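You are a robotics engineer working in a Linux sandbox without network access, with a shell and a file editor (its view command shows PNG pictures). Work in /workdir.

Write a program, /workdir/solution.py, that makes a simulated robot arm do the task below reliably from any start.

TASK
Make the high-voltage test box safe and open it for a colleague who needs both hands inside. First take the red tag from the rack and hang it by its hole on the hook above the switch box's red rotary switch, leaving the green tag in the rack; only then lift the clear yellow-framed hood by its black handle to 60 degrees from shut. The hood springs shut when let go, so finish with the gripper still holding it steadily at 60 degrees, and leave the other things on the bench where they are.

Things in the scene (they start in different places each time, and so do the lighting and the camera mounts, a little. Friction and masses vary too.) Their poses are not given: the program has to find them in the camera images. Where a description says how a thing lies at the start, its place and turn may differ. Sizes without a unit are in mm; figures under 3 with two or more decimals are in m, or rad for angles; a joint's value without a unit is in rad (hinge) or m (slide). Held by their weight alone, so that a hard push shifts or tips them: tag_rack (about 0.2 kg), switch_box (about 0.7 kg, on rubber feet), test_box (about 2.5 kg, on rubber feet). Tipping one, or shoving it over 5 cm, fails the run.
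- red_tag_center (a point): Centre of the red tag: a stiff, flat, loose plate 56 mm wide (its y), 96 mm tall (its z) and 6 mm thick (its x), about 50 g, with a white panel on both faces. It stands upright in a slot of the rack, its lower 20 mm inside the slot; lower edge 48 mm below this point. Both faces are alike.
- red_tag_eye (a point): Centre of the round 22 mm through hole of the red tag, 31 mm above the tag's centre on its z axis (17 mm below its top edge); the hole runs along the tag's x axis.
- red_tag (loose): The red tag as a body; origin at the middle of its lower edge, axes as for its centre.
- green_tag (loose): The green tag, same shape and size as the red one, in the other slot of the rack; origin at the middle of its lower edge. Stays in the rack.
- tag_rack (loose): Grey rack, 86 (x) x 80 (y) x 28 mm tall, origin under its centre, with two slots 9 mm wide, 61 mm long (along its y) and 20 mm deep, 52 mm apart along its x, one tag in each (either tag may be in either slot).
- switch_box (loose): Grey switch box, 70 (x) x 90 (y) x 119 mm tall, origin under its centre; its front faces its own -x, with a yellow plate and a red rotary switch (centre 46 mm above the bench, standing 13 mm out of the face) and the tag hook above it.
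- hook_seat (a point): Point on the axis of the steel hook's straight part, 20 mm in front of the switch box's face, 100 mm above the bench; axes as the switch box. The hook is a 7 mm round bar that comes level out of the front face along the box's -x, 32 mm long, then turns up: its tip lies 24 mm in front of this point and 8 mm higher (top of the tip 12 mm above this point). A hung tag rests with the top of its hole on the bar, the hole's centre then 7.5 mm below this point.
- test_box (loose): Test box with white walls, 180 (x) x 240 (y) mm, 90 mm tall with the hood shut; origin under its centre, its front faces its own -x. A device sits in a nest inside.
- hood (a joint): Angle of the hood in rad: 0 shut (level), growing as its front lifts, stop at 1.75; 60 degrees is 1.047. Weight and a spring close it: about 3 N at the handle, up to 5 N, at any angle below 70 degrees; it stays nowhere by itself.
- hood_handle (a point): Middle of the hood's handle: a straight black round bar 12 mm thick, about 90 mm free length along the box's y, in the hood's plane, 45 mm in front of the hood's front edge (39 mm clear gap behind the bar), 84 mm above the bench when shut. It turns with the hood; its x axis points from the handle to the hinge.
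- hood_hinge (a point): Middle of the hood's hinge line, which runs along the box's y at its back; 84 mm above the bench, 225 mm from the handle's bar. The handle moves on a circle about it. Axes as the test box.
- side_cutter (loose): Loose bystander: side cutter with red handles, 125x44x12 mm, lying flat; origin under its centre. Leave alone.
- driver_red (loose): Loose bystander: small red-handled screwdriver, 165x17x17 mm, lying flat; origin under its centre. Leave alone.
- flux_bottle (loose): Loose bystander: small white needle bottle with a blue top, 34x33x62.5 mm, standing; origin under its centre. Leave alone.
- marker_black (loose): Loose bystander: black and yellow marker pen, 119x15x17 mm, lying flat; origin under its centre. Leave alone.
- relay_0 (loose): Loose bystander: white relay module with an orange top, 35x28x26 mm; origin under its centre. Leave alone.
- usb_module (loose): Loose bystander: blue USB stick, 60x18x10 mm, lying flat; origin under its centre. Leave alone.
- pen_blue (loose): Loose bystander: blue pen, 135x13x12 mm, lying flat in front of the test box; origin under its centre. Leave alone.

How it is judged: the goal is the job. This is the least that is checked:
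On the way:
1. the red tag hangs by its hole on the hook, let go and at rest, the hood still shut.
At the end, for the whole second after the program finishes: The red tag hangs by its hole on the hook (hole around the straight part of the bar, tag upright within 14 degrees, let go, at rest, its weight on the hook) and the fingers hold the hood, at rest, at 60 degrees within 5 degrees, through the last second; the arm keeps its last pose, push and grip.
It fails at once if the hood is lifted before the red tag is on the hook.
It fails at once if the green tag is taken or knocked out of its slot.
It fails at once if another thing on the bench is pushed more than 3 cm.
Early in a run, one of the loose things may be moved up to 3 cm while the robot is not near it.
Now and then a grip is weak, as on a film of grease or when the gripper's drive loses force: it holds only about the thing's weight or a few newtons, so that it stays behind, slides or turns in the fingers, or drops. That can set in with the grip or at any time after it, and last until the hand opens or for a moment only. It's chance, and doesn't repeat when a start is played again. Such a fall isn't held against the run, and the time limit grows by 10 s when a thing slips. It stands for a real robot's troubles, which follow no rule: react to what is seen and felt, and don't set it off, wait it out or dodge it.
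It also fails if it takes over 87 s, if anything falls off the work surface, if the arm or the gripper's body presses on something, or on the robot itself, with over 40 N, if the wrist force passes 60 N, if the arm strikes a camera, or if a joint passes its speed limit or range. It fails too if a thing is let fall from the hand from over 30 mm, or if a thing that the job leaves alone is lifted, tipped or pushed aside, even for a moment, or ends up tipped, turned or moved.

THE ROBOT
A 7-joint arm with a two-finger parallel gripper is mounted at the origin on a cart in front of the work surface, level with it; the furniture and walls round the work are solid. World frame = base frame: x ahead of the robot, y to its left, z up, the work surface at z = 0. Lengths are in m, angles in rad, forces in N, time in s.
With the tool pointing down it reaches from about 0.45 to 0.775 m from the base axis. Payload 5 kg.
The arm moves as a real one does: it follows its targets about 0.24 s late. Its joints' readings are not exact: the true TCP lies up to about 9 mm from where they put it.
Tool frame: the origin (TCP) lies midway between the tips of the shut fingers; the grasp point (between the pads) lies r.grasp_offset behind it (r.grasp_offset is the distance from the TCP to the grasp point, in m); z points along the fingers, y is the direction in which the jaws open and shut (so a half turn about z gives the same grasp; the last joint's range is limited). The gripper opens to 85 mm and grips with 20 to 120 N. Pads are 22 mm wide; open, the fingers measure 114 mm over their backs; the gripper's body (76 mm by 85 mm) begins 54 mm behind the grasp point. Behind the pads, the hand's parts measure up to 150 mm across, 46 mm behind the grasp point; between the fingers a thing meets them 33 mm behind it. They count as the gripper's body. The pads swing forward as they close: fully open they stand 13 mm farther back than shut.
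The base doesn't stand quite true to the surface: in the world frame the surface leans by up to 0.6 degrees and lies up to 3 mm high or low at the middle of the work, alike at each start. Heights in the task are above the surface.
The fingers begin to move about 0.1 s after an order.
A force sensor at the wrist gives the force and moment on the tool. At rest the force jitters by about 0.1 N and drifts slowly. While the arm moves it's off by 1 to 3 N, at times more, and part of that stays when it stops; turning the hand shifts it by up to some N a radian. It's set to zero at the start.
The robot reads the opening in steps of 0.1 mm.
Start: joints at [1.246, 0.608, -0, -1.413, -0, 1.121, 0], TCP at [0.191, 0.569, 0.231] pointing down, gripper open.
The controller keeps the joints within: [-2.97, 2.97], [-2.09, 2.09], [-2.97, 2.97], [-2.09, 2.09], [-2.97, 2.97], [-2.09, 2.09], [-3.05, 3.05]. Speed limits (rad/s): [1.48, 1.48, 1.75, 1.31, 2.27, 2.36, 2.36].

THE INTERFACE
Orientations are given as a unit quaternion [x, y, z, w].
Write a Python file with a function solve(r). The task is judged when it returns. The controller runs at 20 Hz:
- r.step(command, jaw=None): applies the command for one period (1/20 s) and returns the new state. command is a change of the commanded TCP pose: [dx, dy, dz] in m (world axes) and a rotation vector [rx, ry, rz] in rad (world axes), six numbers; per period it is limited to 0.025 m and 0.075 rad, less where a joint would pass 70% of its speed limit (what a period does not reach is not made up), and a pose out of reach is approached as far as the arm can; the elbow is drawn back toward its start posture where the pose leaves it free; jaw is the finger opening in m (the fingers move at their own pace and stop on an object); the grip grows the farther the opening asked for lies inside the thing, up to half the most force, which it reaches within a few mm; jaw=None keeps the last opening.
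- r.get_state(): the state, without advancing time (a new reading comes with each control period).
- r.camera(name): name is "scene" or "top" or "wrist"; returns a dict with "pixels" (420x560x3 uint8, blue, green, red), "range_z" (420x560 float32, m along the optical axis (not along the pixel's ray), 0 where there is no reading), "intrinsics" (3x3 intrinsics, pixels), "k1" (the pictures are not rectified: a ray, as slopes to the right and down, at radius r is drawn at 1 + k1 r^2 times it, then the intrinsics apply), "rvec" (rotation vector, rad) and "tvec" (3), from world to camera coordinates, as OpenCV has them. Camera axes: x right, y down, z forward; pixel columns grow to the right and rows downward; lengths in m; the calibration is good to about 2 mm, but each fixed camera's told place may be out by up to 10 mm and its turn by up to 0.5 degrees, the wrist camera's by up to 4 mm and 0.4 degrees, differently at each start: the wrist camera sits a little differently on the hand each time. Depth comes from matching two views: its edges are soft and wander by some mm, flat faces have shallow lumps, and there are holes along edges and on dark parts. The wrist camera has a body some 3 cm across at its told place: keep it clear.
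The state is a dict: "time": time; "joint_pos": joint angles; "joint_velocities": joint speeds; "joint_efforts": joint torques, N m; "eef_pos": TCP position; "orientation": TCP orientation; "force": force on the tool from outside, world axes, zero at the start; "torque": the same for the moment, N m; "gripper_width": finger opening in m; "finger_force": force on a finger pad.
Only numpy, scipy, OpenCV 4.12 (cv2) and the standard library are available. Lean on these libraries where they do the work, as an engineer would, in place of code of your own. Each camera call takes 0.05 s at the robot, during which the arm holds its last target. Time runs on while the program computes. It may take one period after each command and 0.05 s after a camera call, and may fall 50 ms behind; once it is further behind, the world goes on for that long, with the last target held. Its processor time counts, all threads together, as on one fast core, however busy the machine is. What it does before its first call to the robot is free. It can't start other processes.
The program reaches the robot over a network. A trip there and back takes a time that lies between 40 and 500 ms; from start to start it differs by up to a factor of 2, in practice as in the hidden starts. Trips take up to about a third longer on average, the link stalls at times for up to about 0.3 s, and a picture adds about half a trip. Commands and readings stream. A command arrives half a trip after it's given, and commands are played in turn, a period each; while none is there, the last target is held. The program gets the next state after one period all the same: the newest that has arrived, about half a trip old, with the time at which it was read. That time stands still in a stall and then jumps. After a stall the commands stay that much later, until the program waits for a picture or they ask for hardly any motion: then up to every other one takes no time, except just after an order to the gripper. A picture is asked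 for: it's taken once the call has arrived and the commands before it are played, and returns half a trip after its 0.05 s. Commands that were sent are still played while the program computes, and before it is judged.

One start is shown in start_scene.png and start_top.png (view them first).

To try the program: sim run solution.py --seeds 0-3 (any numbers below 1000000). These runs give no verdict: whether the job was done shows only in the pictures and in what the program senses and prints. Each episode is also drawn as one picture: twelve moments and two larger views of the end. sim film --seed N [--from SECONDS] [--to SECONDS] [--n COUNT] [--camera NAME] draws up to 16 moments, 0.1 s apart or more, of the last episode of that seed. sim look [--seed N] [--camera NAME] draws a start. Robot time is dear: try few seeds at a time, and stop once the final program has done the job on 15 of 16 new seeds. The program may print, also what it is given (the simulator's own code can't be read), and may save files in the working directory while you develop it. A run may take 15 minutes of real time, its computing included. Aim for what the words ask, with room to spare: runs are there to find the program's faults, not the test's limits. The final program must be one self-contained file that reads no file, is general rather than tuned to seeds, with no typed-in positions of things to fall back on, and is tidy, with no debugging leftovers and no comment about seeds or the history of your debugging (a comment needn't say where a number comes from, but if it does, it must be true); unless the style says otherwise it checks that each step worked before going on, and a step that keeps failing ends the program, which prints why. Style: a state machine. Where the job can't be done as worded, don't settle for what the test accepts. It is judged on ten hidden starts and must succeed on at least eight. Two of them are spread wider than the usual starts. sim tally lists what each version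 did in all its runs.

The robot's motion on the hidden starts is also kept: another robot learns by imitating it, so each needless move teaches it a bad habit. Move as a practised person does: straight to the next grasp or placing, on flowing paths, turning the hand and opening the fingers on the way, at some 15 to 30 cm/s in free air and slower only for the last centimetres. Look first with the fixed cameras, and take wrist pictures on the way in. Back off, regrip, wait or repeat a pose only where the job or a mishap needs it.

View /workdir/start_scene.png

View /workdir/start_top.png

```bash
cd /workdir; ls -la; sim --help; sim run --help; sim look --help; sim film --help; nproc; python3 -c "import cv2,scipy,numpy;print(cv2.__version__,scipy.__version__,numpy.__version__)"; python3 -c "import matplotlib"
```

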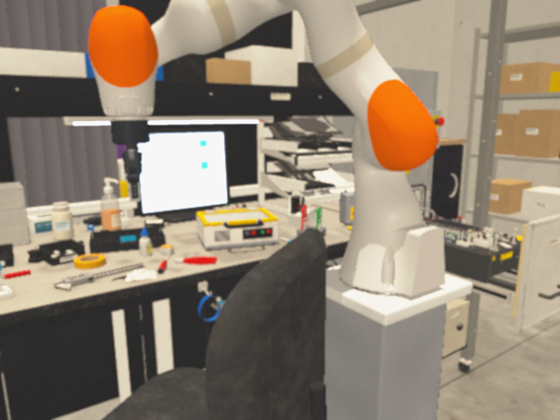

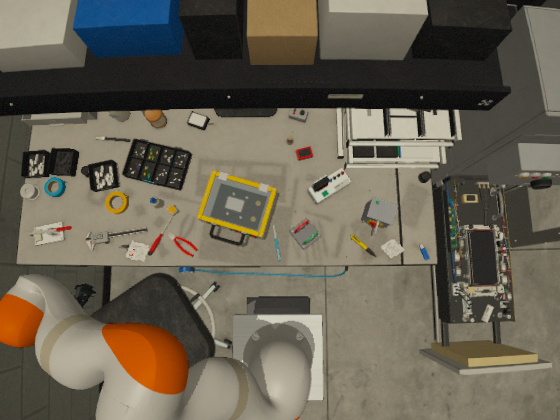

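```text
total 640
drwxr-xr-x  3 agent agent   4096 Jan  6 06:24 .
drwxr-xr-x 23 root  root    4096 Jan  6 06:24 ..
drwxr-xr-x  2 agent agent   4096 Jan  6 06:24 pics
-rw-r--r--  1 agent agent 293379 Jan  1  1970 start_scene.png
-rw-r--r--  1 agent agent 344130 Jan  1  1970 start_top.png
usage: sim [-h] {run,look,film,tally} ...

positional arguments:
  {run,look,film,tally}

options:
  -h, --help            show this help message and exit
usage: sim run [-h] [--seeds SEEDS] [--film] program

positional arguments:
  program

options:
  -h, --help     show this help message and exit
  --seeds SEEDS
  --film
usage: sim look [-h] [--seed SEED] [--camera CAMERA]

options:
  -h, --help       show this help message and exit
  --seed SEED
  --camera CAMERA
usage: sim film [-h] [--seed SEED] [--from START] [--to STOP] [--n N]
                [--camera CAMERA]

options:
  -h, --help       show this help message and exit
  --seed SEED
  --from START
  --to STOP
  --n N
  --camera CAMERA
4
4.12.0 1.16.1 2.3.5
Traceback (most recent call last):
  File "<string>", line 1, in <module>
    import matplotlib
ModuleNotFoundError: No module named 'matplotlib'
```

```bash
cd /workdir; mkdir -p dev; cat > dev/grab.py <<'E'
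import numpy as np, pickle, os, time
def solve(r):
    s=r.get_state(); print(s, r.grasp_offset, [a for a in dir(r) if not a.startswith('_')])
    d={'s':s}
    for n in ('top','scene','wrist'):
        d[n]=r.camera(n); print(n, r.get_state()['time'], {k:v for k,v in d[n].items() if k not in('pixels','range_z')})
    d['top2']=r.camera('top')
    i=0
    while os.path.exists(f'/workdir/dev/g{i}.pkl'): i+=1
    pickle.dump(d,open(f'/workdir/dev/g{i}.pkl','wb'))
E
time sim run dev/grab.py --seeds 0-1; ls dev pics; sim look --seed 2 --camera top; sim tally
```

```text
seed 0: ran (2.15 s)
  peaks (forces smoothed over 0.04 s; joint_speed as a share of its limit): {'wrist_N': 0.04, 'joint_speed': 0.0}
  printed:
    {'time': 0.0, 'joint_pos': array([ 1.24597877e+00,  6.07788204e-01,  4.09683882e-05, -1.41319151e+00,
            3.33760479e-09,  1.12054570e+00,  4.02515106e-05]), 'joint_velocities': array([-0.00134937, -0.00056336, -0.00123527,  0.00045677,  0.00075051,
            0.00246604,  0.00029471]), 'joint_efforts': array([ 1.05750110e-01, -5.84467389e+01, -3.57013315e-01,  2.37027566e+01,
           -6.21785351e-01,  4.15973441e-02,  3.85712217e-02]), 'eef_pos': array([0.19146255, 0.56864168, 0.23133123]), 'orientation': array([ 8.12139817e-01,  5.83462867e-01,  2.04799772e-05, -2.91202642e-05]), 'force': array([0., 0., 0.]), 'torque': array([-0.00228277, -0.00147658, -0.00343365]), 'finger_force': 0.0, 'gripper_width': 0.085386} 0.0187 ['MotionError', 'camera', 'get_state', 'grasp_offset', 'step']
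    top 0.1583 {'intrinsics': array([[379.71255301,   0.        , 278.91285513],
           [  0.        , 379.71255301, 207.22667818],
           [  0.        ,   0.        ,   1.        ]]), 'k1': -0.10291272916870357, 'rvec': array([ 2.13092978, -2.13210593,  0.17637297]), 'tvec': array([-0.01063502,  0.53744427,  1.30991398])}
    scene 0.3833 {'intrinsics': array([[447.33376761,   0.        , 282.73917106],
           [  0.        , 447.33376761, 212.10453307],
           [  0.        ,   0.        ,   1.        ]]), 'k1': -0.020148754226060217, 'rvec': array([ 0.91620221, -1.84402975,  1.46973644]), 'tvec': array([0.24887875, 0.15171463, 1.13881137])}
    wrist 0.5917 {'intrinsics': array([[365.36618926,   0.        , 277.36315249],
           [  0.        , 365.36618926, 208.91619725],
           [  0.        ,   0.        ,   1.        ]]), 'k1': -0.09321169660598157, 'rvec': array([-2.80026873,  0.45912555,  0.07163981]), 'tvec': array([0.01988535, 0.53159114, 0.56084748])}
seed 1: ran (2.26 s)
  peaks (forces smoothed over 0.04 s; joint_speed as a share of its limit): {'wrist_N': 0.04, 'joint_speed': 0.0}
  printed:
    {'time': 0.0, 'joint_pos': array([ 1.24600470e+00,  6.07811966e-01,  4.80955386e-06, -1.41321732e+00,
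            7.32766571e-06,  1.12061428e+00, -1.09969821e-05]), 'joint_velocities': array([-1.14741217e-03, -5.04600192e-05,  1.39967848e-03,  1.65154814e-03,
            9.23870142e-04,  1.41771658e-03,  6.90389024e-04]), 'joint_efforts': array([ 1.11372999e-01, -5.84048992e+01, -3.36899478e-01,  2.37525620e+01,
           -5.84515136e-01,  5.76666947e-02,  3.79161256e-02]), 'eef_pos': array([0.19145391, 0.56860681, 0.23130768]), 'orientation': array([ 8.12126891e-01,  5.83480858e-01, -2.33964541e-05,  1.10562581e-05]), 'force': array([0., 0., 0.]), 'torque': array([ 0.00338836, -0.00775242,  0.00229363]), 'finger_force': 0.0, 'gripper_width': 0.085386} 0.0187 ['MotionError', 'camera', 'get_state', 'grasp_offset', 'step']
    top 0.175 {'intrinsics': array([[379.71255301,   0.        , 278.91285513],
           [  0.        , 379.71255301, 207.22667818],
           [  0.        ,   0.        ,   1.        ]]), 'k1': -0.10291272916870357, 'rvec': array([ 2.12413172, -2.16553542,  0.15212758]), 'tvec': array([-0.0132417 ,  0.49972095,  1.31561605])}
    scene 0.425 {'intrinsics': array([[447.33376761,   0.        , 282.73917106],
           [  0.        , 447.33376761, 212.10453307],
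           [  0.        ,   0.        ,   1.        ]]), 'k1': -0.020148754226060217, 'rvec': array([ 0.95550412, -1.82331928,  1.47102794]), 'tvec': array([0.29442236, 0.15838982, 1.12933617])}
    wrist 0.6667 {'intrinsics': array([[365.36618926,   0.        , 277.36315249],
           [  0.        , 365.36618926, 208.91619725],
           [  0.        ,   0.        ,   1.        ]]), 'k1': -0.09321169660598157, 'rvec': array([-2.80026895,  0.45912599,  0.0716397 ]), 'tvec': array([0.01988581, 0.53159096, 0.56084903])}
2 run
dev:
g0.pkl
g1.pkl
grab.py

pics:
picture: /workdir/pics/look_1.png
version 1, dev/grab.py: 2 runs, on seeds 0-1; peak wrist force 0 N, highest fall 0 mm, largest shift of a thing to be left alone 0 mm
The program as it stands hasn't run.

real	0m9.505s
user	0m0.044s
sys	0m0.000s
```

```bash
cd /workdir; sim run dev/grab.py --seeds 2-11 | grep -E "^seed|top 0"; cat > dev/v.py <<'E'
import pickle,cv2,numpy as np
def load(i): return pickle.load(open(f'/workdir/dev/g{i}.pkl','rb'))
def cloud(c):
    K=c['intrinsics'];h,w=c['range_z'].shape
    u,v=np.meshgrid(np.arange(w),np.arange(h))
    xd=(u-K[0,2])/K[0,0];yd=(v-K[1,2])/K[1,1];x,y=xd.copy(),yd.copy()
    for _ in range(10):
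        f=1+c['k1']*(x*x+y*y);x=xd/f;y=yd/f
    z=c['range_z'];P=np.stack([x*z,y*z,z],-1)
    R=cv2.Rodrigues(np.array(c['rvec']))[0]
    return (P-c['tvec'])@R
def campos(c):
    R=cv2.Rodrigues(np.array(c['rvec']))[0];return -R.T@c['tvec'],R.T
E
cat > dev/a.py <<'E'
from v import *
from scipy.spatial.transform import Rotation as Ro
ims=[]
for i in range(12):
    d=load(i);c=d['top']
    ims.append(cv2.resize(c['pixels'][130:280,150:450],None,fx=2,fy=2,interpolation=cv2.INTER_CUBIC))
    p,R=campos(d['wrist']);Rt=Ro.from_quat(d['s']['orientation']).as_matrix()
    print(campos(c)[0].round(3),campos(d['scene'])[0].round(3),(Rt.T@(p-d['s']['eef_pos'])).round(4))
print((Rt.T@R).round(4))
cv2.imwrite('all.png',np.vstack([np.hstack(ims[i:i+3]) for i in range(0,12,3)]))
d=load(0);c=d['top'];W=cloud(c)
a=cv2.resize(c['pixels'][150:280,180:440],None,fx=5,fy=5,interpolation=cv2.INTER_CUBIC)
z=cv2.applyColorMap(np.clip((W[...,2]+.02)/.16*255,0,255).astype('u1'),cv2.COLORMAP_TURBO);z[c['range_z']==0]=0
b=cv2.resize(z[150:280,180:440],None,fx=5,fy=5,interpolation=cv2.INTER_NEAREST)
cv2.imwrite('one.png',np.vstack([a,b]))
cv2.imwrite('w.png',np.hstack([d['wrist']['pixels'],d['scene']['pixels']]))
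E
cd dev; python3 a.py
```

View /workdir/dev/all.png

View /workdir/dev/one.png

View /workdir/dev/w.png

```text
seed 2: ran (2.33 s)
    top 0.1917 {'intrinsics': array([[379.71255301,   0.        , 278.91285513],
seed 3: ran (2.3 s)
    top 0.175 {'intrinsics': array([[379.71255301,   0.        , 278.91285513],
seed 4: ran (2.36 s)
    top 0.2 {'intrinsics': array([[379.71255301,   0.        , 278.91285513],
seed 5: ran (2.07 s)
    top 0.15 {'intrinsics': array([[379.71255301,   0.        , 278.91285513],
seed 6: ran (2.22 s)
    top 0.1667 {'intrinsics': array([[379.71255301,   0.        , 278.91285513],
seed 7: ran (2.07 s)
    top 0.1333 {'intrinsics': array([[379.71255301,   0.        , 278.91285513],
seed 8: ran (2.33 s)
    top 0.2083 {'intrinsics': array([[379.71255301,   0.        , 278.91285513],
seed 9: ran (2.47 s)
    top 0.2167 {'intrinsics': array([[379.71255301,   0.        , 278.91285513],
seed 10: ran (2.5 s)
    top 0.2 {'intrinsics': array([[379.71255301,   0.        , 278.91285513],
seed 11: ran (2.35 s)
    top 0.2 {'intrinsics': array([[379.71255301,   0.        , 278.91285513],
[ 0.304 -0.025  1.374] [-0.728  0.84   0.39 ] [ 0.0763 -0.0195 -0.1426]
[ 0.31  -0.016  1.382] [-0.746  0.82   0.391] [ 0.0763 -0.0195 -0.1425]
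[ 0.294 -0.035  1.407] [-0.752  0.823  0.395] [ 0.0763 -0.0195 -0.1426]
[ 0.309 -0.035  1.401] [-0.741  0.836  0.4  ] [ 0.0763 -0.0195 -0.1426]
[ 0.283 -0.028  1.4  ] [-0.737  0.85   0.39 ] [ 0.0763 -0.0195 -0.1426]
[ 0.308 -0.027  1.369] [-0.735  0.845  0.415] [ 0.0763 -0.0195 -0.1425]
[ 0.289 -0.046  1.403] [-0.727  0.851  0.416] [ 0.0763 -0.0196 -0.1425]
[ 0.282 -0.024  1.396] [-0.759  0.842  0.408] [ 0.0763 -0.0196 -0.1425]
[ 0.305 -0.018  1.372] [-0.761  0.83   0.385] [ 0.0763 -0.0196 -0.1426]
[ 0.283 -0.031  1.4  ] [-0.752  0.855  0.389] [ 0.0763 -0.0195 -0.1425]
[ 0.296 -0.034  1.405] [-0.759  0.845  0.388] [ 0.0763 -0.0195 -0.1426]
[ 0.282 -0.03   1.373] [-0.759  0.845  0.409] [ 0.0763 -0.0195 -0.1426]
[[-3.000e-04 -9.532e-01 -3.023e-01]
 [ 1.000e+00 -2.000e-04 -5.000e-04]
 [ 4.000e-04 -3.023e-01  9.532e-01]]
```

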